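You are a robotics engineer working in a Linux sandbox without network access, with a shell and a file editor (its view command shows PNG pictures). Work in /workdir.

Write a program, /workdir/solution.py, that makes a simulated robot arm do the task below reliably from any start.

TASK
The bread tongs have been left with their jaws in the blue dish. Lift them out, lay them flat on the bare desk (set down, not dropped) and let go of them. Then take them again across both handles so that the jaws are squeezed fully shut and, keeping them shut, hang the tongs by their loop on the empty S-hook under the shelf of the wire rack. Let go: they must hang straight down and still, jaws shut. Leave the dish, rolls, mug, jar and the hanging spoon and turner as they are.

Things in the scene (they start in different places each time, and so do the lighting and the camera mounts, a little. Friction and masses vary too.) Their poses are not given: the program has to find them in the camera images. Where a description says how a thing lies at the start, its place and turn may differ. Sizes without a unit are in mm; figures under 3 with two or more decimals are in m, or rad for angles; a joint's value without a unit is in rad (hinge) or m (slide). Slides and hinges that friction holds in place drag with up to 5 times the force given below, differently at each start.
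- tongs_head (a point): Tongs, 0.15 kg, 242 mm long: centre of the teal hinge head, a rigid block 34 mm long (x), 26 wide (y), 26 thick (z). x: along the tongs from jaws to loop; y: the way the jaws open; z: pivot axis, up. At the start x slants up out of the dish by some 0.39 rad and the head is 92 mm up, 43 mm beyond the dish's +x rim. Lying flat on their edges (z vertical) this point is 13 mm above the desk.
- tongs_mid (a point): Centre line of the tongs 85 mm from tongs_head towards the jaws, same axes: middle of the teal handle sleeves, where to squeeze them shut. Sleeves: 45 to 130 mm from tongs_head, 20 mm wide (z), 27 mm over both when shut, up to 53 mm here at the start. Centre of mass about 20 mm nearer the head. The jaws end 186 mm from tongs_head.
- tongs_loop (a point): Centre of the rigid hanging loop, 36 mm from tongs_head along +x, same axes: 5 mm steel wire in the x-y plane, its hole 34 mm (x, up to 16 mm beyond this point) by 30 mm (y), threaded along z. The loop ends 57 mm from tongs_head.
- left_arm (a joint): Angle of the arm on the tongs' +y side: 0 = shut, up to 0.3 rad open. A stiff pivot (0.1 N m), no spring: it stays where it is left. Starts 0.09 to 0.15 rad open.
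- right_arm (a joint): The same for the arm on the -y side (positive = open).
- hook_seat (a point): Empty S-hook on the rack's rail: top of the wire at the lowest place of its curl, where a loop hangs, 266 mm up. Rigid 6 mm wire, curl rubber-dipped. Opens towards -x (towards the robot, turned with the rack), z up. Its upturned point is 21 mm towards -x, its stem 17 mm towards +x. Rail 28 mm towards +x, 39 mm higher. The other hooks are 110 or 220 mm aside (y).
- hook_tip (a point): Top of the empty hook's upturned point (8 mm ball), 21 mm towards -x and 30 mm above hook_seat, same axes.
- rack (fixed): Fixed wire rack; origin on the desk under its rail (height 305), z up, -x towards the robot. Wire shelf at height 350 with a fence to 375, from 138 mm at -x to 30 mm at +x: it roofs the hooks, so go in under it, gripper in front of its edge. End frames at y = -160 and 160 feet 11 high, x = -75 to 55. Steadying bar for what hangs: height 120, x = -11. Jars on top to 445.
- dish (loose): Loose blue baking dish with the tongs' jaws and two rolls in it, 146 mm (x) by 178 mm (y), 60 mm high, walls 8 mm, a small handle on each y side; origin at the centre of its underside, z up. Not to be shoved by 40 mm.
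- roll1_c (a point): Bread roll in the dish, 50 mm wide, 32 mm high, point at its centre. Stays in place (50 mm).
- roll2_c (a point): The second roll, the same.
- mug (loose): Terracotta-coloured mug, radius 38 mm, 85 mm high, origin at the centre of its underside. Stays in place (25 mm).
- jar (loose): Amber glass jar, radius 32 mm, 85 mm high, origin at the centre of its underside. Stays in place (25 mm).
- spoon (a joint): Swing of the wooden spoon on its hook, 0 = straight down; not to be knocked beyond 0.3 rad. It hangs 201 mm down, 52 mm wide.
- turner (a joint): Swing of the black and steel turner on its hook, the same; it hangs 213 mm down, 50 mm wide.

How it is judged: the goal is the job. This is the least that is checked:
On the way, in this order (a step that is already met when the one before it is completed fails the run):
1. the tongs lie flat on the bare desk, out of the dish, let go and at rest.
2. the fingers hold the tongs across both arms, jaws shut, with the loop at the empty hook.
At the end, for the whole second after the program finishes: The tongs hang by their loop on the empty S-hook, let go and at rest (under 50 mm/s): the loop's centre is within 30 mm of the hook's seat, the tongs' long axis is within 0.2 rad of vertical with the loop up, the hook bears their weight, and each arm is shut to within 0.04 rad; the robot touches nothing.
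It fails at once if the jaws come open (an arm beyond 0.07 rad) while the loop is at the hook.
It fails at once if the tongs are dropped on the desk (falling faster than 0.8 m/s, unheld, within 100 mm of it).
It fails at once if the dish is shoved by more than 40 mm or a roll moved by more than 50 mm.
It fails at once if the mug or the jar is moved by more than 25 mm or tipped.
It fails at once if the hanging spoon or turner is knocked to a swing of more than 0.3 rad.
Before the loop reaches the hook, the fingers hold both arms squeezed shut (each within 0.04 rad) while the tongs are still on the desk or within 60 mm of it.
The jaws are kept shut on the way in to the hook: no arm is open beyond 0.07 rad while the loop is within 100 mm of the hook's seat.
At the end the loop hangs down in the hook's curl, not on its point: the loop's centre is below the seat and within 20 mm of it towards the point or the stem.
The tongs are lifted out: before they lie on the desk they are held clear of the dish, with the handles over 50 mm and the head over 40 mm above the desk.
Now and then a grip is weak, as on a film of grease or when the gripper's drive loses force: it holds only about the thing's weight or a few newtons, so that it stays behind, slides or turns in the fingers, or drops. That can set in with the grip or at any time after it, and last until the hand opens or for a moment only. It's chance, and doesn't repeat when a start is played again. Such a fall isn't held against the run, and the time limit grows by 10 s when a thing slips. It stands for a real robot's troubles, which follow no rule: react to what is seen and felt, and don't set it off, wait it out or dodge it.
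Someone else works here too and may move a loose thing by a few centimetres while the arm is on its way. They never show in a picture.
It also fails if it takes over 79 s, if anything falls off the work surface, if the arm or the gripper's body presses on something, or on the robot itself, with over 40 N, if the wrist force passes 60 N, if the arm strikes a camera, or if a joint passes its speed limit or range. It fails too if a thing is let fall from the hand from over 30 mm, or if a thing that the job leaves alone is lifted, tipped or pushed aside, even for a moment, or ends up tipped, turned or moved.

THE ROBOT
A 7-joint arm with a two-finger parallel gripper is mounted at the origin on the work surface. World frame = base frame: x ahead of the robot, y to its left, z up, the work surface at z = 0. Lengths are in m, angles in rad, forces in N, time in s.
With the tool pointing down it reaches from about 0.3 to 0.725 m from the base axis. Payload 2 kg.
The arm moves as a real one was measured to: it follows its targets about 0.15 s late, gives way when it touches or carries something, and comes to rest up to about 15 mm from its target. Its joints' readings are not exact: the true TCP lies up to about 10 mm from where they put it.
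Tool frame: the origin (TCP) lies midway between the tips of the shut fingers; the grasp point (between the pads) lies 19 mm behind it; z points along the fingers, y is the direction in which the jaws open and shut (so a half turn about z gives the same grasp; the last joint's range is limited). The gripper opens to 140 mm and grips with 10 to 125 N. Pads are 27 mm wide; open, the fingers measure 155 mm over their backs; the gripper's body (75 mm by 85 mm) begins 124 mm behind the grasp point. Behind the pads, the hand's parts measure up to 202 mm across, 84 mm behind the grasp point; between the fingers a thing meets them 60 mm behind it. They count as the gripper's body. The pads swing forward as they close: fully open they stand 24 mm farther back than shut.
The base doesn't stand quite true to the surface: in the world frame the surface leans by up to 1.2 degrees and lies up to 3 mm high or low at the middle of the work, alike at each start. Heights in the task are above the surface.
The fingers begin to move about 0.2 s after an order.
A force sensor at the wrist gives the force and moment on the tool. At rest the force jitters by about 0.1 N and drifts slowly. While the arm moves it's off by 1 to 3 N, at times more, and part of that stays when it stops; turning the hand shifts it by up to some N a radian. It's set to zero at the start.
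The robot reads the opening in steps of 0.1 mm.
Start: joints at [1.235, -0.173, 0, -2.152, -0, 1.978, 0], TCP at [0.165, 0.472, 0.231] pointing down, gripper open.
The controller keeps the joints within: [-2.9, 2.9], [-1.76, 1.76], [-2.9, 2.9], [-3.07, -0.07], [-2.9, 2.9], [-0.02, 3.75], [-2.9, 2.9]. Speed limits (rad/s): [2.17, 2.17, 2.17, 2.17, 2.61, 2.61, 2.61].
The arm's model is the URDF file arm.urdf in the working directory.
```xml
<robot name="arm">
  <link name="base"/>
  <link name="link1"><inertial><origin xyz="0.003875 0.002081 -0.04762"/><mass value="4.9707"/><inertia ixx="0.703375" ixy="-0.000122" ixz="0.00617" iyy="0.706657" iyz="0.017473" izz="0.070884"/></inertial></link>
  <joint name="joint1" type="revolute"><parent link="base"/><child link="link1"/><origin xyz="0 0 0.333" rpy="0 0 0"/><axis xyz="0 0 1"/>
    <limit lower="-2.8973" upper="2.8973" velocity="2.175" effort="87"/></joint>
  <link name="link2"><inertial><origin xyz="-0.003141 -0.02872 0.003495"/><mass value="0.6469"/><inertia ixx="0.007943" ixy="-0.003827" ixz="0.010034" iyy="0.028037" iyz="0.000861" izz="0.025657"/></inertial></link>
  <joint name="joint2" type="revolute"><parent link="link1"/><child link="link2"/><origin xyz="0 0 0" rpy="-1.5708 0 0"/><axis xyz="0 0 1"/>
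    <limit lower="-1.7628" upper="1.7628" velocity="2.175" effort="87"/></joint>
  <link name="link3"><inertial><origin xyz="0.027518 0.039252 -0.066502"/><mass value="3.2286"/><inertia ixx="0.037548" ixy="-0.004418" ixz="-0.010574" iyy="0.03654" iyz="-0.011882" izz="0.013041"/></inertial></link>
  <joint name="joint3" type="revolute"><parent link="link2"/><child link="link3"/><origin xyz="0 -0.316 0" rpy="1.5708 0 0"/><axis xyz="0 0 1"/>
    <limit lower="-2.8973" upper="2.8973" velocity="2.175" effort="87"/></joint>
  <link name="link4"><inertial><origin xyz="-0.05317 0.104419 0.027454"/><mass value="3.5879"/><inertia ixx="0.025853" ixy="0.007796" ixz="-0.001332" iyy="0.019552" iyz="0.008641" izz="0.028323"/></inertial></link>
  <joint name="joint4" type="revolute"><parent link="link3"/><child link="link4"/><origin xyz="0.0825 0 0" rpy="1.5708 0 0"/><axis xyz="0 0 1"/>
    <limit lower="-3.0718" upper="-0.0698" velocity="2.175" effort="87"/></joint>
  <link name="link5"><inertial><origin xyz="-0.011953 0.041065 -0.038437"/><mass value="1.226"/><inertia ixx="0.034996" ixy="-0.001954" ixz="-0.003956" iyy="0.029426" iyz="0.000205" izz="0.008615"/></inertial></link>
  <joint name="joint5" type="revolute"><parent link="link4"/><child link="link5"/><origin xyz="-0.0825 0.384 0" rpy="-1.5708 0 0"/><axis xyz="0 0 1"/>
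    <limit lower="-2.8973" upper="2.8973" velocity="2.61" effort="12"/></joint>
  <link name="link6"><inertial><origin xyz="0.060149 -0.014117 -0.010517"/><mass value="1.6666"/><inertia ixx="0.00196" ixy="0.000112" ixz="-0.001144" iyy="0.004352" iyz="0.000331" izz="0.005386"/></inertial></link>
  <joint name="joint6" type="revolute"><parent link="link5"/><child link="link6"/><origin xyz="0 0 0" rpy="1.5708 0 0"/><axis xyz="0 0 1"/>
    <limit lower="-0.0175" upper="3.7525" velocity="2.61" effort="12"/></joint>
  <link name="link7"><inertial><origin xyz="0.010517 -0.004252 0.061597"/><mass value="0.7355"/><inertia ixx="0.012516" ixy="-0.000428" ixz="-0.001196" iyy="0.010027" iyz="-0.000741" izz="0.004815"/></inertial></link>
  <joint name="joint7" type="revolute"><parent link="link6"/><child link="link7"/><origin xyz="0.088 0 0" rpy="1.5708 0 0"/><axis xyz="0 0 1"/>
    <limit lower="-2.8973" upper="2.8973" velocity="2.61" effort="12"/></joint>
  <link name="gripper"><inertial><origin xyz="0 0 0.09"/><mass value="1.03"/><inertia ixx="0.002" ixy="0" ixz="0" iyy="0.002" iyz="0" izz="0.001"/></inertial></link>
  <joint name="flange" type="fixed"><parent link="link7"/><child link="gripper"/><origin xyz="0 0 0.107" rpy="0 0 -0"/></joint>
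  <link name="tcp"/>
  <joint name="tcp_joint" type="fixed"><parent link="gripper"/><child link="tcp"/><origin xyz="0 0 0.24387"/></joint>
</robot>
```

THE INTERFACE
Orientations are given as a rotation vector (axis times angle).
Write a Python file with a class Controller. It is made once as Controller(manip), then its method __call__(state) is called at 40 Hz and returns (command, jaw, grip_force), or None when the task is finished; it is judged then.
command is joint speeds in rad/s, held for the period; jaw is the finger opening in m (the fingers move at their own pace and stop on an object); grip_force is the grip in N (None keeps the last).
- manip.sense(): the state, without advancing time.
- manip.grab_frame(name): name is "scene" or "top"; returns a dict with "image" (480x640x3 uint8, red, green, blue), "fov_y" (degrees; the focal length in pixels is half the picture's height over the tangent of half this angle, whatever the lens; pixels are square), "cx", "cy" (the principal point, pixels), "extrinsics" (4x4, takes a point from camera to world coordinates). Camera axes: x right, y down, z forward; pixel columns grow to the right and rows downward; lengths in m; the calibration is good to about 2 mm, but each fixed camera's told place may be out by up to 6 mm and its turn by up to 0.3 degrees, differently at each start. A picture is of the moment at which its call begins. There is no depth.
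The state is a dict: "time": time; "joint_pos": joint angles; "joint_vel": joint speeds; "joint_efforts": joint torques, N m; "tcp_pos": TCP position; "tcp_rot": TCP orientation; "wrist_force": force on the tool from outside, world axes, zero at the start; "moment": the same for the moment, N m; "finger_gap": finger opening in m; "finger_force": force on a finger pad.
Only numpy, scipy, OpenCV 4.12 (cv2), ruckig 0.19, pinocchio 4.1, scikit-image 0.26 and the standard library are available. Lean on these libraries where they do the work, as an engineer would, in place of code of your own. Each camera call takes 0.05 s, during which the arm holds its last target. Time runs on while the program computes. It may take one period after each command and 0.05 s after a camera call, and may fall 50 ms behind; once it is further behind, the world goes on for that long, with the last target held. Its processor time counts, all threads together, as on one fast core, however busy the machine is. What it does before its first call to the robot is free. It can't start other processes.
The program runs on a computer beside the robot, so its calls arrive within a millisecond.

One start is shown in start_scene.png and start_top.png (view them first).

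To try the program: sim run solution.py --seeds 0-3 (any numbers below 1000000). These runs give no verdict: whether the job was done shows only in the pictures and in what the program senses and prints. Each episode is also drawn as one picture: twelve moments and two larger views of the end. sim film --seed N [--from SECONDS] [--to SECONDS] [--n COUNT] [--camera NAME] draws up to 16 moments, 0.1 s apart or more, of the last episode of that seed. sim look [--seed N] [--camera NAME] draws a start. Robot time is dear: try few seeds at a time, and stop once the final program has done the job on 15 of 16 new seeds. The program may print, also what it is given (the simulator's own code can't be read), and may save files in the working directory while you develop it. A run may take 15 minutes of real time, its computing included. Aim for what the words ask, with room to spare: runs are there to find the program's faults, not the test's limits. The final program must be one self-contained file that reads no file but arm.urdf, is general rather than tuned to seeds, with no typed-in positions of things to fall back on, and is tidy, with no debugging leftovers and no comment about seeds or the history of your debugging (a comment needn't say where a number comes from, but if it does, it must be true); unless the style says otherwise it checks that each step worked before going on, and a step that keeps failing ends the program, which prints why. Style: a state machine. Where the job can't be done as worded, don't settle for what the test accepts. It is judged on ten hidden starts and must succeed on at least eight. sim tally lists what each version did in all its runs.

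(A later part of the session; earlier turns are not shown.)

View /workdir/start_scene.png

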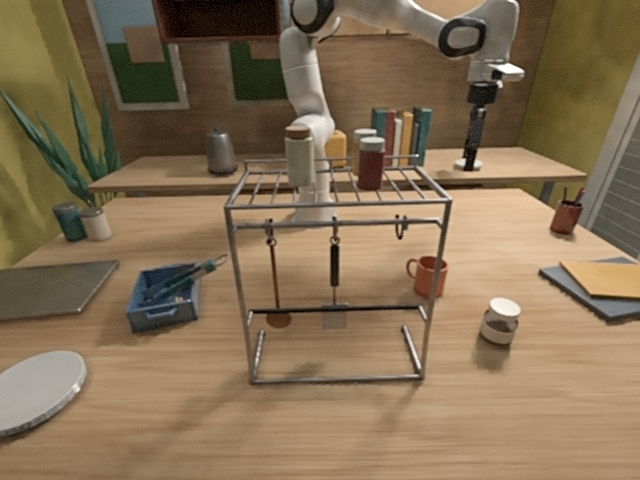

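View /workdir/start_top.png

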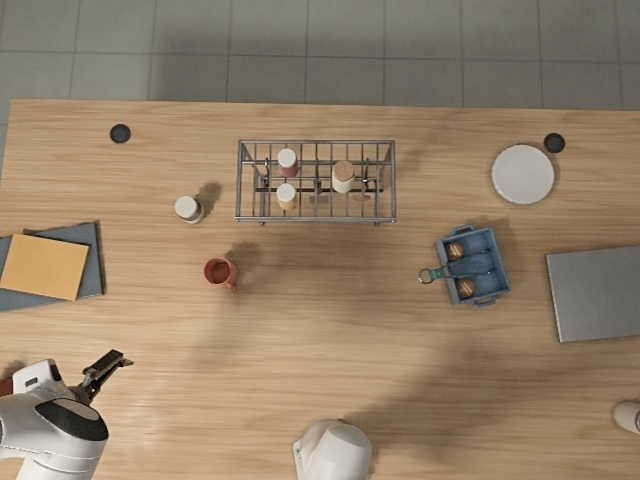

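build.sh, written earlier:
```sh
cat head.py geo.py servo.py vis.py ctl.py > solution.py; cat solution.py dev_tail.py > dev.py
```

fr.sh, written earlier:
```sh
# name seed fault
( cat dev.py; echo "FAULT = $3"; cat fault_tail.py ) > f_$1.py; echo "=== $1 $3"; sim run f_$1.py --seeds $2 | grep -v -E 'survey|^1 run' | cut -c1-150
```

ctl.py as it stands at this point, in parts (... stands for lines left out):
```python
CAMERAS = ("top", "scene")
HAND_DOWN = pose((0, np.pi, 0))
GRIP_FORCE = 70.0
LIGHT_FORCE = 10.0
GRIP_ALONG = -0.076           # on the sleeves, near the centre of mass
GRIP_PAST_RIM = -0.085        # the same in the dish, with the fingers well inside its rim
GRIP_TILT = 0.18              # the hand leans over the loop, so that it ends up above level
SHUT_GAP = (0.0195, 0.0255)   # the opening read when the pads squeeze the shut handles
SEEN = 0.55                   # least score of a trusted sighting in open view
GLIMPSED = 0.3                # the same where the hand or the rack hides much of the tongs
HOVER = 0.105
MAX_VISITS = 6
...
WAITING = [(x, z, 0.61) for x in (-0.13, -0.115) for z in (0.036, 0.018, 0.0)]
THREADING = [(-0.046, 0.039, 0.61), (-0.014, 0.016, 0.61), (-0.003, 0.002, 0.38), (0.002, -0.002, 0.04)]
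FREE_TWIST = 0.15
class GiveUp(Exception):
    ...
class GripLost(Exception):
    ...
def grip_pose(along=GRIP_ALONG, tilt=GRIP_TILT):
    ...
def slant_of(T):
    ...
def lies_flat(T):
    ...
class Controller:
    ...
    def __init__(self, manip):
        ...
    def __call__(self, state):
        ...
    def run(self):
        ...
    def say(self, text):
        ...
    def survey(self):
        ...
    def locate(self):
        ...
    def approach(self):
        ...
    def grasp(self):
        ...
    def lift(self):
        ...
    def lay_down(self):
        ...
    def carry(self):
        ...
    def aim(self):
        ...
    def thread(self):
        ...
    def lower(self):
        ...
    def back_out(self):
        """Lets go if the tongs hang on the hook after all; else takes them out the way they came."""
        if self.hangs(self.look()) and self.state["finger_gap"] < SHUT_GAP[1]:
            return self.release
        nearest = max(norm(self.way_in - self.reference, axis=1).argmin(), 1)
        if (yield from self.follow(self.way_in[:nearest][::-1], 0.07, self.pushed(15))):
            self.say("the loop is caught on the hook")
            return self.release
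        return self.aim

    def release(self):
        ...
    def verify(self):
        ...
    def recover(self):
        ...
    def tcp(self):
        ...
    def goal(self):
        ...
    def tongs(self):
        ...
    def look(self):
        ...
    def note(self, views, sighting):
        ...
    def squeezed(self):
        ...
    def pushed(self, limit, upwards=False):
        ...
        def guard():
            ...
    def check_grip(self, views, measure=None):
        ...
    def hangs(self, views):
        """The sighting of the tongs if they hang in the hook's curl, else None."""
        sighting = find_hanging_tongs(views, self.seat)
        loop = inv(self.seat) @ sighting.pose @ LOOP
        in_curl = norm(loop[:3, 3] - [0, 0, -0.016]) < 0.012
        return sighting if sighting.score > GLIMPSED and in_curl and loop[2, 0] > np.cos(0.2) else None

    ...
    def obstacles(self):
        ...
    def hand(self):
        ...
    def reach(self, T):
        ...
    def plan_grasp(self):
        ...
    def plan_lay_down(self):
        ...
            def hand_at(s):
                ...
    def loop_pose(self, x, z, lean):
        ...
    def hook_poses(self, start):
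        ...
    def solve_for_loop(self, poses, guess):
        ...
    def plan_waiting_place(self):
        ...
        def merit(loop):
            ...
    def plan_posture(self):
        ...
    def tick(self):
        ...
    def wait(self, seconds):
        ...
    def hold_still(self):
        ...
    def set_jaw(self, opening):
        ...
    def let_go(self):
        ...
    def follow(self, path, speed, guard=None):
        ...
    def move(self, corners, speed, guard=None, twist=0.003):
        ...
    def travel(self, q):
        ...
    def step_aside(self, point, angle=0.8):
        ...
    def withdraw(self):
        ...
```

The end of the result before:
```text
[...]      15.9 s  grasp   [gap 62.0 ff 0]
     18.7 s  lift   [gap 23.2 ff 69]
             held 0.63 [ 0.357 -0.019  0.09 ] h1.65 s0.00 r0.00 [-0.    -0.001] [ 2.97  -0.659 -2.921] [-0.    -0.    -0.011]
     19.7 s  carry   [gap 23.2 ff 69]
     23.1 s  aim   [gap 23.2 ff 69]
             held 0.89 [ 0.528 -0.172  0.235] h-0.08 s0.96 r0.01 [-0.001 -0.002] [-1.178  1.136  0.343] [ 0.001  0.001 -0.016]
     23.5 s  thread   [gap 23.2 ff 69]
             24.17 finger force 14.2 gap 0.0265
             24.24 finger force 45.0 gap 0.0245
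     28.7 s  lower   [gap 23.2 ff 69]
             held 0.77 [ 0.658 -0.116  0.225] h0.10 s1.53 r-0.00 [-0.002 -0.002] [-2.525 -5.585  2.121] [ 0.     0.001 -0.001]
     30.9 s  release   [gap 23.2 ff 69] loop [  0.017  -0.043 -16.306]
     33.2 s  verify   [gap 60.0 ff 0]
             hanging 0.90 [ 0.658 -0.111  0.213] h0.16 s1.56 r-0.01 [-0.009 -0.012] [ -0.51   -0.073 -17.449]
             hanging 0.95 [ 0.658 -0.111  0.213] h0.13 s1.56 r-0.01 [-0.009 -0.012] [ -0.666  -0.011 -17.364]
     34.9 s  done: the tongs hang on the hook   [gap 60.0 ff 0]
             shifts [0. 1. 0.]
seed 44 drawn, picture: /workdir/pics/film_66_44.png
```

```bash
cd /workdir; python - <<'E'
s=open('ctl.py').read()
s=s.replace('''self.hangs(self.look()) and self.state["finger_gap"] < SHUT_GAP[1]:''','''self.hangs(self.look()):''')
s=s.replace("in_curl = norm(loop[:3, 3] - [0, 0, -0.016]) < 0.012","in_curl = norm(loop[:2, 3]) < 0.012 and -0.022 < loop[2, 3] < -0.006")
open('ctl.py','w').write(s)
E
sh build.sh; sed -i "s/survey|^1 run/survey|^1 run|moved|printed|approach/" fr.sh
sh fr.sh a 45 "('aim',1,0,.15,.031)" >o1 & sh fr.sh b 46 "('thread',1,.9,.15,.031)" > o2 & wait; cat o1 o2;  sh fr.sh c 47 "('thread',1,3.2,.3,.04)"; sh fr.sh d 48 "('thread',1,1,.4,.05)"
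```

```text
=== a ('aim',1,0,.15,.031)
seed 45: ran (67.09 s, 5.17 s of it while the program computed)
  peaks (forces smoothed over 0.04 s; joint_speed as a share of its limit): {'wrist_N': 7.79, 'joint_speed': 0.69}
      0.0 s  locate   [gap 140.0 ff 0]
             loose 0.91 [ 0.486 -0.217  0.089] h1.49 s0.41 r0.01 [0.108 0.11 ] 
             log/r647_139
      3.4 s  grasp   [gap 77.2 ff 0]
      6.3 s  lift   [gap 23.1 ff 68]
             held 0.78 [ 0.485 -0.211  0.169] h1.48 s0.41 r0.01 [-0.001 -0.001] [ 4.186 -1.185 -1.488] [-0.001  0.001 -0.008]
      7.3 s  lay_down   [gap 23.1 ff 68]
             held 0.50 [0.399 0.054 0.054] h1.56 s0.00 r-0.00 [-0.    -0.001] [-1.827  4.189  0.935] [-0.     0.001 -0.011]
     14.1 s  locate   [gap 60.0 ff 0]
             loose 0.93 [0.395 0.051 0.013] h1.58 s-0.00 r-0.00 [-0.001 -0.001] 
     15.9 s  grasp   [gap 62.0 ff 0]
     18.6 s  lift   [gap 22.9 ff 70]
             held 0.52 [0.384 0.052 0.09 ] h1.58 s-0.00 r0.00 [-0.  0.] [ 1.099  6.82  -2.737] [-0.     0.     0.004]
     19.5 s  carry   [gap 22.9 ff 70]
     22.3 s  aim   [gap 22.9 ff 70]
             22.53 finger force 3.3 gap 0.0270
             held 0.58 [0.499 0.115 0.214] h0.18 s0.96 r-0.02 [0.    0.001] [-26.836  -3.007  -0.717] [ 0.    -0.     0.019]
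     22.7 s  the tongs have slid or turned in the fingers   [gap 27.0 ff 0]
     22.7 s  lay_down   [gap 27.0 ff 0]
     23.1 s  recover   [gap 0.0 ff 0]
     23.1 s  the tongs slipped out of the fingers   [gap 0.0 ff 0]
             23.14 finger force 0.0 gap 0.0000
     26.8 s  locate   [gap 60.0 ff 0]
             loose 1.05 [0.551 0.155 0.022] h1.64 s0.03 r1.00 [-0. -0.] 
     28.9 s  grasp   [gap 62.0 ff 0]
     31.7 s  the handles are not squeezed shut (opening 0.0160 m)   [gap 16.0 ff 69]
     35.6 s  locate   [gap 80.0 ff 0]
             loose 1.08 [0.552 0.153 0.021] h1.80 s0.04 r1.00 [-0. -0.] 
     38.5 s  grasp   [gap 62.0 ff 0]
     41.2 s  the handles are not squeezed shut (opening 0.0161 m)   [gap 16.1 ff 69]
     45.1 s  locate   [gap 80.0 ff 0]
             loose 1.08 [0.553 0.152 0.021] h1.82 s0.03 r1.00 [-0. -0.] 
     48.0 s  grasp   [gap 62.0 ff 0]
     50.9 s  the handles are not squeezed shut (opening 0.0161 m)   [gap 16.1 ff 69]
     54.8 s  locate   [gap 80.0 ff 0]
             loose 1.09 [0.555 0.15  0.021] h1.83 s0.04 r1.00 [-0. -0.] 
     59.4 s  grasp   [gap 62.0 ff 0]
     62.4 s  the handles are not squeezed shut (opening 0.0161 m)   [gap 16.1 ff 69]
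     65.7 s  stopped: the step 'locate' keeps failing   [gap 80.0 ff 0]
             shifts [1. 0. 2.]
seed 45 drawn, picture: /workdir/pics/film_68_45.png
=== b ('thread',1,.9,.15,.031)
seed 46: ran (26.36 s, 2.28 s of it while the program computed)
  peaks (forces smoothed over 0.04 s; joint_speed as a share of its limit): {'wrist_N': 9.46, 'joint_speed': 0.68}
      0.0 s  locate   [gap 140.0 ff 0]
             loose 0.87 [ 0.417 -0.305  0.091] h1.53 s0.40 r-0.01 [0.138 0.11 ] 
             log/r649_67
      3.5 s  grasp   [gap 79.4 ff 0]
      6.3 s  lift   [gap 23.4 ff 68]
             held 0.62 [ 0.419 -0.3    0.17 ] h1.51 s0.40 r0.01 [-0.001 -0.002] [ 2.486 -3.007 -2.204] [ 0.     0.001 -0.012]
      7.2 s  lay_down   [gap 23.4 ff 68]
             held 0.67 [ 0.372 -0.044  0.054] h1.55 s-0.00 r-0.00 [-0.    -0.001] [0.863 0.966 1.286] [-0.     0.001 -0.017]
     13.8 s  locate   [gap 60.0 ff 0]
             loose 0.79 [ 0.358 -0.049  0.013] h1.63 s0.00 r0.00 [-0.  0.] 
     15.6 s  grasp   [gap 62.0 ff 0]
     18.3 s  lift   [gap 23.2 ff 70]
             held 0.74 [ 0.352 -0.044  0.089] h1.61 s0.00 r0.00 [-0.    -0.001] [ 2.976  1.089 -3.844] [-0.    -0.    -0.017]
     19.2 s  carry   [gap 23.2 ff 69]
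     22.1 s  aim   [gap 23.2 ff 69]
             held 0.95 [0.515 0.12  0.252] h0.07 s0.96 r0.02 [-0.001 -0.002] [-2.312 -3.004  0.421] [-0.     0.    -0.026]
     22.5 s  thread   [gap 23.2 ff 69]
             24.03 finger force 0.6 gap 0.0272
     24.3 s  recover   [gap 2.5 ff 0]
     24.3 s  the tongs slipped out of the fingers   [gap 2.5 ff 0]
             24.28 finger force 0.0 gap 0.0025
     25.0 s  stopped: a move is out of reach   [gap 60.0 ff 0]
             shifts [3. 2. 0.]
seed 46 drawn, picture: /workdir/pics/film_67_46.png
=== c ('thread',1,3.2,.3,.04)
seed 47: ran (34.24 s, 3.87 s of it while the program computed)
  peaks (forces smoothed over 0.04 s; joint_speed as a share of its limit): {'wrist_N': 8.3, 'joint_speed': 0.57}
      0.0 s  locate   [gap 140.0 ff 0]
             loose 0.89 [ 0.418 -0.278  0.088] h1.73 s0.40 r-0.01 [0.119 0.126] 
             log/r681_208
      3.8 s  grasp   [gap 79.1 ff 0]
      6.8 s  lift   [gap 23.2 ff 69]
             held 0.79 [ 0.419 -0.271  0.167] h1.74 s0.41 r0.00 [-0.001 -0.001] [ 3.017 -3.04  -2.761] [-0.     0.001 -0.001]
      7.7 s  lay_down   [gap 23.2 ff 68]
             held 0.56 [ 0.399 -0.021  0.056] h1.56 s-0.00 r-0.01 [-0.001 -0.002] [0.764 3.185 1.115] [-0.     0.002 -0.013]
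     14.7 s  locate   [gap 60.0 ff 0]
             loose 0.79 [ 0.396 -0.024  0.013] h1.58 s0.00 r-0.00 [-0.001 -0.001] 
     16.4 s  grasp   [gap 62.0 ff 0]
     19.3 s  lift   [gap 23.0 ff 70]
             held 0.61 [ 0.388 -0.02   0.09 ] h1.57 s0.00 r0.00 [-0.002 -0.002] [ 2.327  3.722 -2.962] [-0.    -0.    -0.012]
     20.2 s  carry   [gap 23.0 ff 70]
     23.2 s  aim   [gap 23.0 ff 70]
             held 0.84 [0.542 0.209 0.235] h0.28 s0.96 r0.01 [-0.001 -0.002] [-1.744  0.67   2.525] [ 0.001 -0.    -0.02 ]
     23.5 s  thread   [gap 23.0 ff 70]
             27.62 finger force 3.7 gap 0.0271
     28.1 s  recover   [gap 5.1 ff 0]
     28.1 s  the tongs slipped out of the fingers   [gap 5.1 ff 0]
             28.05 finger force 0.0 gap 0.0051
     30.2 s  verify   [gap 60.0 ff 0]
             hanging 0.62 [0.675 0.207 0.215] h-0.00 s1.50 r-0.06 [-0.011 -0.004] [ -7.019   0.628 -15.433]
             hanging 0.54 [0.68  0.211 0.214] h0.09 s1.53 r0.04 [-0.005 -0.007] [ -1.052   1.336 -16.337]
             hanging 0.58 [0.678 0.208 0.215] h0.02 s1.55 r-0.01 [-0.012 -0.004] [ -4.228  -0.126 -14.704]
             hanging 0.56 [0.677 0.208 0.217] h0.01 s1.53 r-0.02 [-0.011 -0.005] [ -5.2    -0.222 -13.286]
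     32.8 s  done: the tongs hang on the hook   [gap 60.0 ff 0]
             shifts [0. 0. 2.]
seed 47 drawn, picture: /workdir/pics/film_69_47.png
=== d ('thread',1,1,.4,.05)
seed 48: ran (27.47 s, 3.02 s of it while the program computed)
  peaks (forces smoothed over 0.04 s; joint_speed as a share of its limit): {'wrist_N': 6.48, 'joint_speed': 0.69}
      0.0 s  locate   [gap 140.0 ff 0]
             loose 0.96 [ 0.478 -0.285  0.089] h1.35 s0.41 r-0.02 [0.121 0.116] 
             log/r621_130
      3.6 s  grasp   [gap 78.6 ff 0]
      6.5 s  lift   [gap 23.2 ff 69]
             held 0.89 [ 0.48  -0.28   0.168] h1.35 s0.41 r0.01 [-0.001 -0.001] [ 1.914 -3.446 -2.737] [-0.001  0.002 -0.01 ]
      7.5 s  lay_down   [gap 23.2 ff 68]
             held 0.53 [0.343 0.002 0.056] h1.55 s0.00 r-0.00 [ 0.    -0.001] [-0.712 -1.51   3.581] [ 0.     0.001 -0.014]
     14.3 s  locate   [gap 60.0 ff 0]
             loose 0.93 [ 0.332 -0.002  0.013] h1.64 s0.00 r0.00 [-0. -0.] 
     15.9 s  grasp   [gap 62.0 ff 0]
     18.7 s  lift   [gap 23.0 ff 69]
             held 0.52 [0.33  0.002 0.093] h1.63 s0.00 r-0.00 [-0.001 -0.001] [ 2.692 -1.207 -0.327] [-0.    -0.001 -0.011]
     19.6 s  carry   [gap 23.0 ff 69]
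     22.6 s  aim   [gap 23.0 ff 69]
             held 0.94 [0.473 0.127 0.236] h0.05 s0.95 r0.02 [-0.001 -0.002] [ 4.328 -4.33  -1.653] [ 0.    -0.    -0.018]
     22.9 s  thread   [gap 23.0 ff 69]
             24.82 finger force 11.6 gap 0.0271
     25.4 s  recover   [gap 2.6 ff 0]
     25.4 s  the tongs slipped out of the fingers   [gap 2.6 ff 0]
             25.39 finger force 0.0 gap 0.0026
     26.1 s  stopped: a move is out of reach   [gap 60.0 ff 0]
             shifts [ 1. 14.  2.]
seed 48 drawn, picture: /workdir/pics/film_70_48.png
```

View /workdir/pics/film_67_46.png

View /workdir/pics/film_70_48.png

```bash
cd /workdir; cat ctl.py
```

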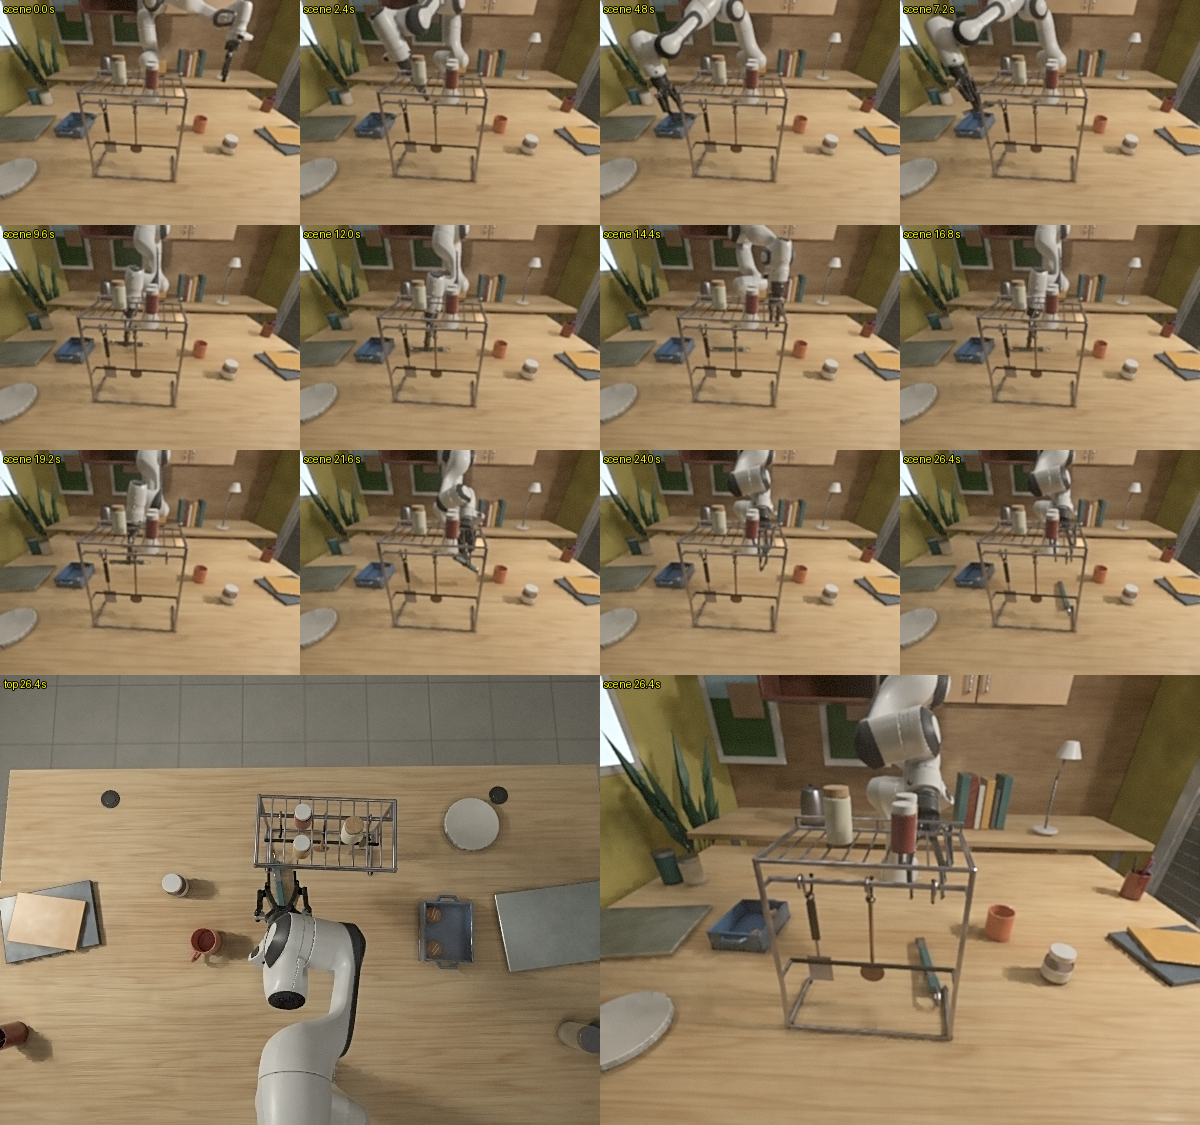

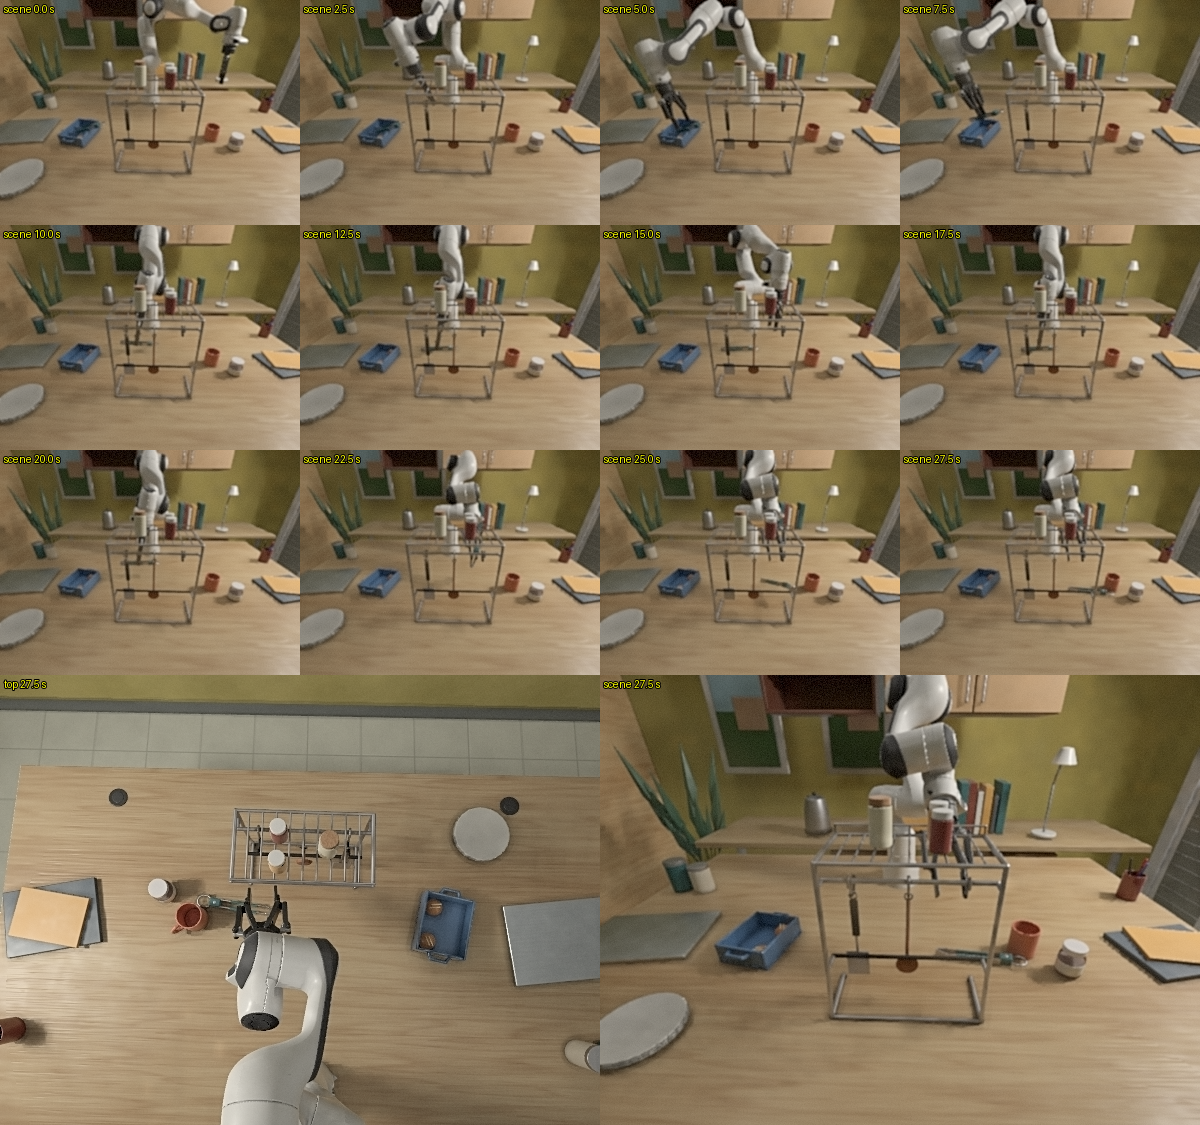

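```text


# ---------------------------------------------------------------- the job

CAMERAS = ("top", "scene")
HAND_DOWN = pose((0, np.pi, 0))
GRIP_FORCE = 70.0
LIGHT_FORCE = 10.0
GRIP_ALONG = -0.076           # on the sleeves, near the centre of mass
GRIP_PAST_RIM = -0.085        # the same in the dish, with the fingers well inside its rim
GRIP_TILT = 0.18              # the hand leans over the loop, so that it ends up above level
SHUT_GAP = (0.0195, 0.0255)   # the opening read when the pads squeeze the shut handles
SEEN = 0.55                   # least score of a trusted sighting in open view
GLIMPSED = 0.3                # the same where the hand or the rack hides much of the tongs
HOVER = 0.105
MAX_VISITS = 6

# The loop's centre from the hook's seat (x, z), and the tongs' lean from the vertical.
WAITING = [(x, z, 0.61) for x in (-0.13, -0.115) for z in (0.036, 0.018, 0.0)]
THREADING = [(-0.046, 0.039, 0.61), (-0.014, 0.016, 0.61), (-0.003, 0.002, 0.38), (0.002, -0.002, 0.04)]
FREE_TWIST = 0.15


class GiveUp(Exception):
    """The job cannot go on."""


class GripLost(Exception):
    """The tongs have left the fingers."""


def grip_pose(along=GRIP_ALONG, tilt=GRIP_TILT):
    """The TCP in the frame of the tongs."""
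    return shift(along, 0, -0.006) @ pose((0, tilt, 0)) @ HAND_DOWN


def slant_of(T):
    return np.arcsin(T[2, 0])


def lies_flat(T):
    return abs(T[2, 3] - FLAT_HEIGHT) < 0.008 and abs(T[2, 2]) > 0.98


class Controller:
    """Each state is a generator that yields once per period and returns the next state."""

    def __init__(self, manip):
        self.manip = manip
        self.arm = Arm()
        self.state = manip.sense()
        self.reference = np.array(self.state["joint_pos"], float)
        self.servo = Servo(self.arm, self.reference)
        self.jaw, self.force = 0.08, GRIP_FORCE
        self.sighting = None    # the loose tongs, as last seen
        self.grip = None        # the TCP in the tongs' frame while they are held
        self.fit_to_hang = False
        self.set_down = False   # the tongs have been laid on the desk and let go
        self.laid_flat = False  # and were then seen to lie flat
        self.machine = self.run()

    def __call__(self, state):
        self.state = state
        try:
            next(self.machine)
        except StopIteration:
            return None
        return self.servo.command(self.reference, state["joint_pos"]), self.jaw, self.force

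    def run(self):
        step, visits = self.survey, collections.Counter()
        try:
            while step:
                visits[step] += 1
                if visits[step] > MAX_VISITS:
                    raise GiveUp(f"the step '{step.__name__}' keeps failing")
                self.say(step.__name__)
                try:
                    step = yield from step()
                except GripLost:
                    step = self.recover
            self.say("done: the tongs hang on the hook")
        except GiveUp as reason:
            self.say(f"stopped: {reason}")

    def say(self, text):
        print(f"{self.state['time']:5.1f} s  {text}")

    # ------------------------------------------------------------ states

    def survey(self):
        """Finds the rack, the desk's plane and the empty hook."""
        yield
        frames = [self.manip.grab_frame(name) for name in CAMERAS]
        views = [View(frame) for frame in frames]
        rack, seen = fit_rack(views)
        hook, lead = find_empty_hook(views[1], rack)
        if seen < 0.55 or lead < 0.1:
            self.say("the rack or its empty hook is not clear in the pictures")
            return self.survey
        desk = rack @ pose((0, 0, -heading(rack)))
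        self.arm.base = inv(desk @ shift(*inv(desk)[:2, 3]))
        self.rack = self.arm.base @ rack
        self.seat = self.rack @ shift(*SEAT) @ shift(y=hook)
        self.cameras = [(self.arm.base @ view.camera, rack_cover(view, rack, set(HOOKS) - {hook}))
                        for view in views]
        self.scene = View(frames[1], *self.cameras[1])
        self.map = DeskMap(self.rack)
        self.fixtures = [box(self.rack, (-0.142, -0.165, 0.346), (0.034, 0.165, 0.445)),
                         box(np.eye(4), (-0.1, -0.08, 0), (0.07, 0.08, 0.41))]
        self.under_shelf = box(self.rack, (-0.045, -0.165, 0.05), (0.06, 0.165, 0.35))
        return self.locate

    def locate(self):
        """Finds the loose tongs and the things round them."""
        yield
        views = self.look()
        sighting = find_loose_tongs(views, self.fixtures + self.map.boxes)
        if sighting.score < SEEN:
            self.say("the tongs are not in sight")
            yield from self.step_aside(self.tcp()[:3, 3], 1.1)
            return self.locate
        self.note(views, sighting)
        self.laid_flat |= self.set_down and lies_flat(sighting.pose)
        return self.approach

    def approach(self):
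        """Brings the open hand over the handles and checks that they are still there."""
        self.plan_grasp()
        yield from self.travel(self.hover)
        yield from self.wait(0.2)
        views = self.look()
        last, now = self.sighting, find_moved_tongs(views, self.sighting)
        marks = [[0, 0, 0], [-0.13, 0, 0]]
        if now.score > GLIMPSED and norm(apply(now.pose, marks) - apply(last.pose, marks), axis=1).max() < 0.008:
            return self.grasp
        self.say("the tongs are no longer where they were")
        if now.score > SEEN + 0.15:
            self.note(views, now)
            return self.approach
        yield from self.step_aside(last.pose[:3, 3])
        return self.locate

    def grasp(self):
        """Goes down round the handles and squeezes them shut."""
        goal = self.grasp_pose
        if not (yield from self.move([goal @ shift(z=-0.035)], 0.2, self.pushed(9))):
            yield from self.move([goal], 0.06, self.pushed(7))
        yield from self.wait(0.2)
        if norm(self.tcp()[:3, 3] - goal[:3, 3]) < 0.008:
            self.force = GRIP_FORCE
            yield from self.set_jaw(0)
            if self.squeezed():
                self.grip, self.sighting = self.planned_grip, None
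                return self.lift
            self.say(f"the handles are not squeezed shut (opening {self.state['finger_gap']:.4f} m)")
            yield from self.set_jaw(0.08)
        else:
            self.say("the fingers met something on the way down")
        yield from self.move([goal @ shift(z=-HOVER)], 0.2)
        yield from self.step_aside(goal[:3, 3])
        return self.locate

    def lift(self):
        """Lifts the tongs clear and checks that they came along."""
        yield from self.move([shift(z=0.08) @ self.goal()], 0.2)
        yield from self.wait(0.15)
        if self.check_grip(self.look()):
            lowest = apply(self.tongs(), [[JAW_END, 0, 0], [LOOP_END, 0, 0]])[:, 2].min()
            yield from self.move([shift(z=max(0.09 - lowest, 0.005)) @ self.goal()], 0.2)
        return self.carry if self.laid_flat and self.fit_to_hang else self.lay_down

    def lay_down(self):
        """Sets the tongs down on a bare part of the desk and lets go."""
        above, way_down = self.plan_lay_down()
        yield from self.travel(above)
        if self.check_grip(self.look()):
            return self.lay_down
        if len(way_down) > 2:
            self.force = LIGHT_FORCE
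        yield from self.move(way_down[:-1], 0.12, self.pushed(15))
        if not (yield from self.move(way_down[-1:], 0.015, self.pushed(3.5))):
            self.say("the desk was not felt")
            return self.lay_down
        self.set_down = True
        self.sighting = Sighting(0, placed((*self.tongs()[:2, 3], FLAT_HEIGHT), heading(self.tongs())), np.zeros(2))
        yield from self.let_go()
        yield from self.move([shift(z=0.07) @ self.goal()], 0.25)
        yield from self.step_aside(self.tcp()[:3, 3])
        return self.locate

    def carry(self):
        """Takes the tongs to the front of the shelf, in the posture that reaches under it."""
        self.hook_path = self.plan_posture()
        yield from self.travel(self.hook_path[0])
        return self.aim

    def aim(self):
        """Measures where the loop is, in sight of both cameras."""
        yield from self.wait(0.35)
        if self.check_grip(self.look(), measure=SEEN) or not self.squeezed():
            return self.lay_down
        return self.thread

    def thread(self):
        """Passes the loop over the hook's point and brings the tongs upright."""
        poses, before_point = self.hook_poses(self.tongs() @ LOOP)
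        Q = self.solve_for_loop(poses, resampled(self.hook_path, len(poses)))
        self.way_in = np.vstack([self.reference, Q])
        if not (yield from self.follow(Q[:before_point], 0.12, self.pushed(7))):
            yield from self.wait(0.25)
            if not (yield from self.follow(Q[before_point:], 0.045, self.pushed(7))):
                return self.lower
        self.say("the loop knocked against something")
        return self.back_out

    def lower(self):
        """Centres the loop over the seat and lowers it until the hook bears on it."""
        yield from self.wait(0.2)
        if self.check_grip(self.look(), measure=GLIMPSED):
            return self.back_out
        loop = self.goal() @ inv(self.grip) @ LOOP
        centred = shift(*(self.seat[:2, 3] - loop[:2, 3])) @ loop
        poses = through([loop, centred, shift(z=self.seat[2, 3] - 0.025 - loop[2, 3]) @ centred], step=0.004)
        Q = self.solve_for_loop(poses, [self.reference] * len(poses))
        if (yield from self.follow(Q, 0.015, self.pushed(2.5, upwards=True))):
            return self.release
        self.say("the hook was not felt")
        return self.back_out

    def back_out(self):
        """Lets go if the tongs hang on the hook after all; else takes them out the way they came."""
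        if self.hangs(self.look()):
            return self.release
        nearest = max(norm(self.way_in - self.reference, axis=1).argmin(), 1)
        if (yield from self.follow(self.way_in[:nearest][::-1], 0.07, self.pushed(15))):
            self.say("the loop is caught on the hook")
            return self.release
        return self.aim

    def release(self):
        """Opens the fingers a little and draws them back from under the shelf."""
        yield from self.let_go()
        yield from self.withdraw()
        return self.verify

    def verify(self):
        """Watches the tongs until they hang still."""
        last = None
        for _ in range(12):
            yield from self.wait(0.2)
            sighting = self.hangs(self.look())
            if not sighting:
                break
            jaws = apply(sighting.pose, [JAW_END, 0, 0])
            if last is not None and abs((jaws - last) @ self.rack[:3, 1]) < 0.002:
                yield from self.wait(1.0)
                return None
            last = jaws
        else:
            raise GiveUp("the tongs keep swinging")
        self.say("the tongs do not hang on the hook")
        yield from self.step_aside(self.seat[:3, 3])
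        return self.locate

    def recover(self):
        """Clears the view after the tongs have left the fingers."""
        self.say("the tongs slipped out of the fingers")
        self.grip = None
        self.hold_still()
        yield from self.set_jaw(0.06)
        where = self.tcp()[:3, 3]
        if norm(where - self.seat[:3, 3]) < 0.19:
            yield from self.withdraw()
            return self.verify
        yield from self.move([shift(z=np.clip(0.13 - where[2], 0.005, 0.1)) @ self.goal()], 0.25)
        yield from self.step_aside(where)
        return self.locate

    # ------------------------------------------------------------ sensing

    def tcp(self):
        return self.arm.tcp(self.state["joint_pos"])

    def goal(self):
        return self.arm.tcp(self.reference)

    def tongs(self):
        return self.tcp() @ inv(self.grip)

    def look(self):
        return [View(self.manip.grab_frame(name), *camera) for name, camera in zip(CAMERAS, self.cameras)]

    def note(self, views, sighting):
        """Takes in a sighting of the loose tongs, and where the other things now stand."""
        self.sighting, tongs = sighting, sighting.pose
        rod = (*apply(tongs, [[0.04, 0, 0], [-0.01 if tongs[2, 3] > 0.05 else -0.17, 0, 0]]), 0.02)
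        self.map.update(views[0], self.arm.rods(self.state["joint_pos"]) + [rod])

    def squeezed(self):
        return SHUT_GAP[0] < self.state["finger_gap"] < SHUT_GAP[1] and self.state["finger_force"] > 20

    def pushed(self, limit, upwards=False):
        """A guard that trips when the wrist force has changed by `limit` from what it is now."""
        before = self.state["wrist_force"].copy()

        def guard():
            change = self.state["wrist_force"] - before
            return (change[2] if upwards else norm(change)) > limit

        return guard

    def check_grip(self, views, measure=None):
        """Looks at the tongs in the hand; tells whether they have slipped, and notes how they lie.

        With `measure`, a least score, the grip is corrected even if they have not.
        """
        expected = self.tongs()
        sighting = find_held_tongs(views, expected, apply(self.grip, [0, 0, -0.008]))
        change = inv(expected) @ sighting.pose
        slipped = norm(pin.log3(change[:3, :3])) > 0.1 or norm(change[:3, 3]) > 0.024
        if measure and sighting.score < measure:
            self.say("the tongs are not clearly seen in the hand")
            return True
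        if slipped:
            self.say("the tongs have slid or turned in the fingers")
            self.fit_to_hang = False
        if slipped or measure:
            self.grip = inv(sighting.pose) @ self.tcp()
        return slipped

    def hangs(self, views):
        """The sighting of the tongs if they hang in the hook's curl, else None."""
        sighting = find_hanging_tongs(views, self.seat)
        loop = inv(self.seat) @ sighting.pose @ LOOP
        in_curl = norm(loop[:2, 3]) < 0.012 and -0.022 < loop[2, 3] < -0.006
        return sighting if sighting.score > GLIMPSED and in_curl and loop[2, 0] > np.cos(0.2) else None

    # ------------------------------------------------------------ planning

    def obstacles(self):
        return self.fixtures + [self.under_shelf] + self.map.boxes

    def hand(self):
        """Spheres round the gripper and what it holds."""
        if self.grip is None:
            return hand_spheres(self.jaw)
        tongs = apply(inv(self.grip), [[x, 0, 0] for x in (0.038, 0, -0.04, -0.08, -0.125, -0.17)])
        return np.vstack([hand_spheres(0.027), np.c_[tongs, np.full(len(tongs), 0.018)]])

    def reach(self, T):
        """Joint angles for the TCP pose T with the wrist in its usual posture, or None."""
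        bearing = np.arctan2(T[1, 3], T[0, 3])
        turn = wrap(bearing - np.arctan2(T[0, 1], -T[1, 1]))
        options = []
        for q7 in {turn, turn - 2 * np.pi * np.sign(turn) * (abs(turn) > 2.6)}:
            Q, miss, cost = self.arm.solve([T], [[bearing, -0.2, 0, -2.4, 0, 2.2, q7]])
            if miss < 0.002:
                options.append((cost + abs(Q[0] - self.reference).max(), Q[0]))
        return min(options, key=lambda option: option[0])[1] if options else None

    def plan_grasp(self):
        """Chooses a grip across both handles that the arm can reach without touching anything."""
        _, T, angles = self.sighting
        T = T @ pose((0, 0, (angles[1] - angles[0]) / 2))
        T = T if T[2, 2] > 0 else T @ pose((np.pi, 0, 0))
        level = placed(T[:3, 3], np.arctan2(T[1, 0], T[0, 0]), 0 if lies_flat(T) else slant_of(T))
        if lies_flat(T):
            level[2, 3] = FLAT_HEIGHT
        self.jaw = 0.062 + 0.07 * max(angles.sum(), 0)
        hand = self.hand()
        places = (GRIP_ALONG if lies_flat(T) else GRIP_PAST_RIM, -0.095, -0.06, -0.115)
        for tilt, along in itertools.product((GRIP_TILT, 0, -0.25, 0.45, -0.5, 0.7, -0.75), places):
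            grip = shift(z=0.008 * max(abs(tilt) - 0.25, 0)) @ grip_pose(along, tilt)
            Q = [self.reach(level @ grip @ shift(z=back)) for back in (-HOVER, 0)]
            if any(q is None for q in Q):
                continue
            near = self.arm.clearances(Q, hand, self.obstacles())[0]
            fingers = len(WRIST) + np.flatnonzero(hand[:, 2] > -0.06)
            if np.delete(near, fingers, axis=1).min() > 0.008:
                self.hover, self.grasp_pose, self.planned_grip = Q[0], level @ grip, grip
                self.fit_to_hang = 0 <= tilt <= GRIP_TILT and along > -0.1 and abs(T[2, 1]) < 0.5
                return
        raise GiveUp("the tongs lie where the hand cannot take them")

    def plan_lay_down(self):
        """Chooses a bare place; returns the joint angles above it and the TCP poses down to it.

        If the tongs have turned too far in the fingers to be levelled by the wrist, their low
        end is set down first and the hand then swings about it.
        """
        middle = self.grip[:3, 3] * [1, 0, 0]
        lean = np.arctan2(-self.grip[0, 2], -self.grip[2, 2])
        slant = np.clip(lean, -0.6, 0.6) - lean
        end = np.array([JAW_END if slant > 0 else LOOP_END, 0, 0])
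        places = [placed((x, y, FLAT_HEIGHT), yaw) @ shift(-GRIP_ALONG) for x in (0.34, 0.37, 0.4)
                  for y in np.arange(-0.2, 0.16, 0.025) for yaw in (np.pi / 2, 1.0, 2.1)]
        line = [[x, 0, 0] for x in np.linspace(JAW_END, LOOP_END, 7)] + [[-0.03, 0, 0.35], [-0.03, 0, 0.45]]
        rooms = np.array([box_distance(apply(T, line), self.obstacles()) for T in places])
        merits = (np.minimum(rooms[:, :7].min(1), 0.09) + np.minimum(rooms[:, 7:].min(1), 0.14)
                  - [0.05 * norm(T[:3, 3] - self.tongs()[:3, 3]) + 0.02 * abs(T[0, 0]) for T in places])
        for i in np.argsort(-merits)[:10]:
            def hand_at(s):
                at = places[i] @ shift(*end) @ pose((0, -s, 0)) @ shift(*(middle - end))
                return shift(*at[:3, 3]) @ pose((0, 0, heading(at))) @ pose((0, -slant, 0)) @ shift(*-middle) @ self.grip

            swing = [hand_at(s) for s in np.linspace(slant, 0, int(abs(slant) / 0.15) + 2)]
            above = self.reach(shift(z=0.04) @ swing[0])
            if above is not None and rooms[i].min() > 0.035:
                return above, swing[:-1][:len(swing) if abs(slant) > 0.05 else 0] + [
                    shift(z=0.009) @ swing[-1], shift(z=-0.02) @ swing[-1]]
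        raise GiveUp("there is no bare place on the desk for the tongs")

    def loop_pose(self, x, z, lean):
        return self.seat @ placed((x, 0, z), 0, np.pi / 2 - lean)

    def hook_poses(self, start):
        """Poses of the loop from `start` into the hook, and how many lead up to its point."""
        corners = [self.loop_pose(*corner) for corner in THREADING]
        first = shift(*(start[:3, 3] - corners[0][:3, 3])) @ corners[0]
        way_up = between(first, corners[0])
        return way_up + through(corners, step=0.008, turn=0.06), len(way_up)

    def solve_for_loop(self, poses, guess):
        Q, miss, _ = self.arm.solve(poses, guess, inv(self.grip) @ LOOP, self.reference, FREE_TWIST)
        if miss > 0.002:
            raise GiveUp("the hook is out of reach")
        return Q

    def plan_waiting_place(self):
        """Pose of the loop before the shelf in which the scene camera best shows its height.

        That camera looks through the rack and nearly along the tongs: they should be seen
        somewhat from the side, with the jaws clear of the hooks and the rail.
        """
        scene = self.scene
        cover = cv2.GaussianBlur(scene.hidden, (0, 0), 3)

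        def merit(loop):
            jaws = apply(loop @ inv(LOOP), [[x, 0, z] for x in (JAW_END, -0.155) for z in (-0.012, 0.012)])
            sideways = abs(unit(loop[:3, 3] - scene.camera[:3, 3]) @ loop[:3, 1])
            room = box_distance(jaws, self.obstacles()).min()
            return (2 * min(sideways, 0.15) - sample(cover, scene.project(jaws)).mean()
                    - 40 * max(0.04 - room, 0) - abs((inv(self.seat) @ loop)[1, 3]))

        return max((self.loop_pose(*place) @ shift(y=y) for place in WAITING
                    for y in (-0.05, -0.025, 0, 0.025, 0.05)), key=merit)

    def plan_posture(self):
        """Joint path from the waiting place into the hook.

        The hand must come up nearly level, which joint 6 allows only with joint 5 turned far
        over, one way or the other. The tongs may be twisted a little on the hook for that.
        """
        waiting = self.plan_waiting_place()
        poses = [waiting] + self.hook_poses(waiting)[0]
        bearing = np.arctan2(self.seat[1, 3], self.seat[0, 3])
        options = []
        for side in (-1, 1):
            guess = [[bearing, -0.3, 0, -2.6, 2.3 * side, 2.3 + np.arccos(T[2, 0]), 0.5 * side] for T in poses]
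            Q, miss, cost = self.arm.solve(poses, guess, inv(self.grip) @ LOOP, twist=FREE_TWIST)
            room = self.arm.clearances(Q, self.hand(), self.fixtures + self.map.boxes)[0].min()
            if miss < 0.002:
                options.append((cost + 2e4 * max(0.012 - room, 0), Q))
        if not options:
            raise GiveUp("the hook is out of reach")
        return min(options, key=lambda option: option[0])[1]

    # ------------------------------------------------------------ moving

    def tick(self):
        yield
        if self.grip is not None and self.state["finger_gap"] < 0.008:
            raise GripLost

    def wait(self, seconds):
        for _ in range(round(seconds / DT)):
            yield from self.tick()

    def hold_still(self):
        self.reference = np.array(self.state["joint_pos"], float)
        self.servo.history.extend([self.reference] * len(self.servo.history))

    def set_jaw(self, opening):
        """Orders the fingers and waits until they have stopped."""
        self.jaw = opening
        yield from self.wait(0.3)
        for _ in range(16):
            before = self.state["finger_gap"]
            yield from self.wait(0.125)
            if abs(self.state["finger_gap"] - before) < 0.0004:
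                break

    def let_go(self):
        """Eases the grip first, so that the tongs do not spring away."""
        self.grip, self.force = None, LIGHT_FORCE
        yield from self.wait(0.2)
        yield from self.set_jaw(0.06)

    def follow(self, path, speed, guard=None):
        """Runs along a joint path at up to `speed` m/s; tells whether the guard stopped it."""
        Q = np.vstack([self.reference, *path])
        points = np.array([self.arm.tcp(q)[:3, 3] for q in Q])
        spans = np.maximum(np.abs(np.diff(Q, axis=0)).max(1) / min(1.4, 0.5 + 3 * speed),
                           norm(np.diff(points, axis=0), axis=1) / speed)
        knots = np.r_[0, np.cumsum(spans + 0.002)]
        curve = CubicSpline(knots, Q)
        limits, timing = ruckig.InputParameter(1), ruckig.Trajectory(1)
        rate = min(1.1 / speed, 5)
        limits.target_position, limits.max_velocity = [knots[-1]], [1]
        limits.max_acceleration, limits.max_jerk = [rate], [6 * rate]
        ruckig.Ruckig(1).calculate(limits, timing)
        for t in np.arange(DT, timing.duration + DT, DT):
            self.reference = curve(timing.at_time(min(t, timing.duration))[0][0])
            yield from self.tick()
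            if guard and guard():
                self.hold_still()
                return True
        return False

    def move(self, corners, speed, guard=None, twist=0.003):
        """Moves the TCP on straight lines through the poses `corners`."""
        poses = through([self.goal(), *corners])
        Q, miss, _ = self.arm.solve(poses, self.arm.track(poses, self.reference), start=self.reference, twist=twist)
        if miss > 0.01:
            raise GiveUp("a move is out of reach")
        return (yield from self.follow(Q, speed, guard))

    def travel(self, q):
        """Moves to the joint angles q, round the obstacles."""
        boxes = self.obstacles()
        if self.grip is None and self.sighting:
            boxes.append(box(self.sighting.pose, (JAW_END - 0.03, -0.07, -0.1), (LOOP_END + 0.03, 0.07, 0.013)))
        Q, room = self.arm.route(self.reference, q, self.hand(), boxes)
        if room < -0.005:
            raise GiveUp("there is no free way for the arm")
        if (yield from self.follow(Q, 0.45, self.pushed(15))):
            raise GiveUp("the arm ran into something")

    def step_aside(self, point, angle=0.8):
        """Takes the arm out of the top camera's line to `point`."""
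        bearing = np.arctan2(point[1], point[0])
        bearing += angle if bearing < 0.25 else -angle
        yaw = bearing + np.pi / 2 * (1 if self.reference[4] + self.reference[6] > 0 else -1)
        yield from self.travel(self.reach(placed((0.34 * np.cos(bearing), 0.34 * np.sin(bearing), 0.16), yaw) @ HAND_DOWN))
        yield from self.wait(0.1)

    def withdraw(self):
        """Draws the open hand back from the hook."""
        here = self.goal()
        back = here @ shift(z=-0.04)
        yield from self.move([back, shift(*-0.05 * self.rack[:3, 0] + [0, 0, 0.03]) @ back @ pose((0, 0.3, 0))], 0.12, twist=0.1)
```

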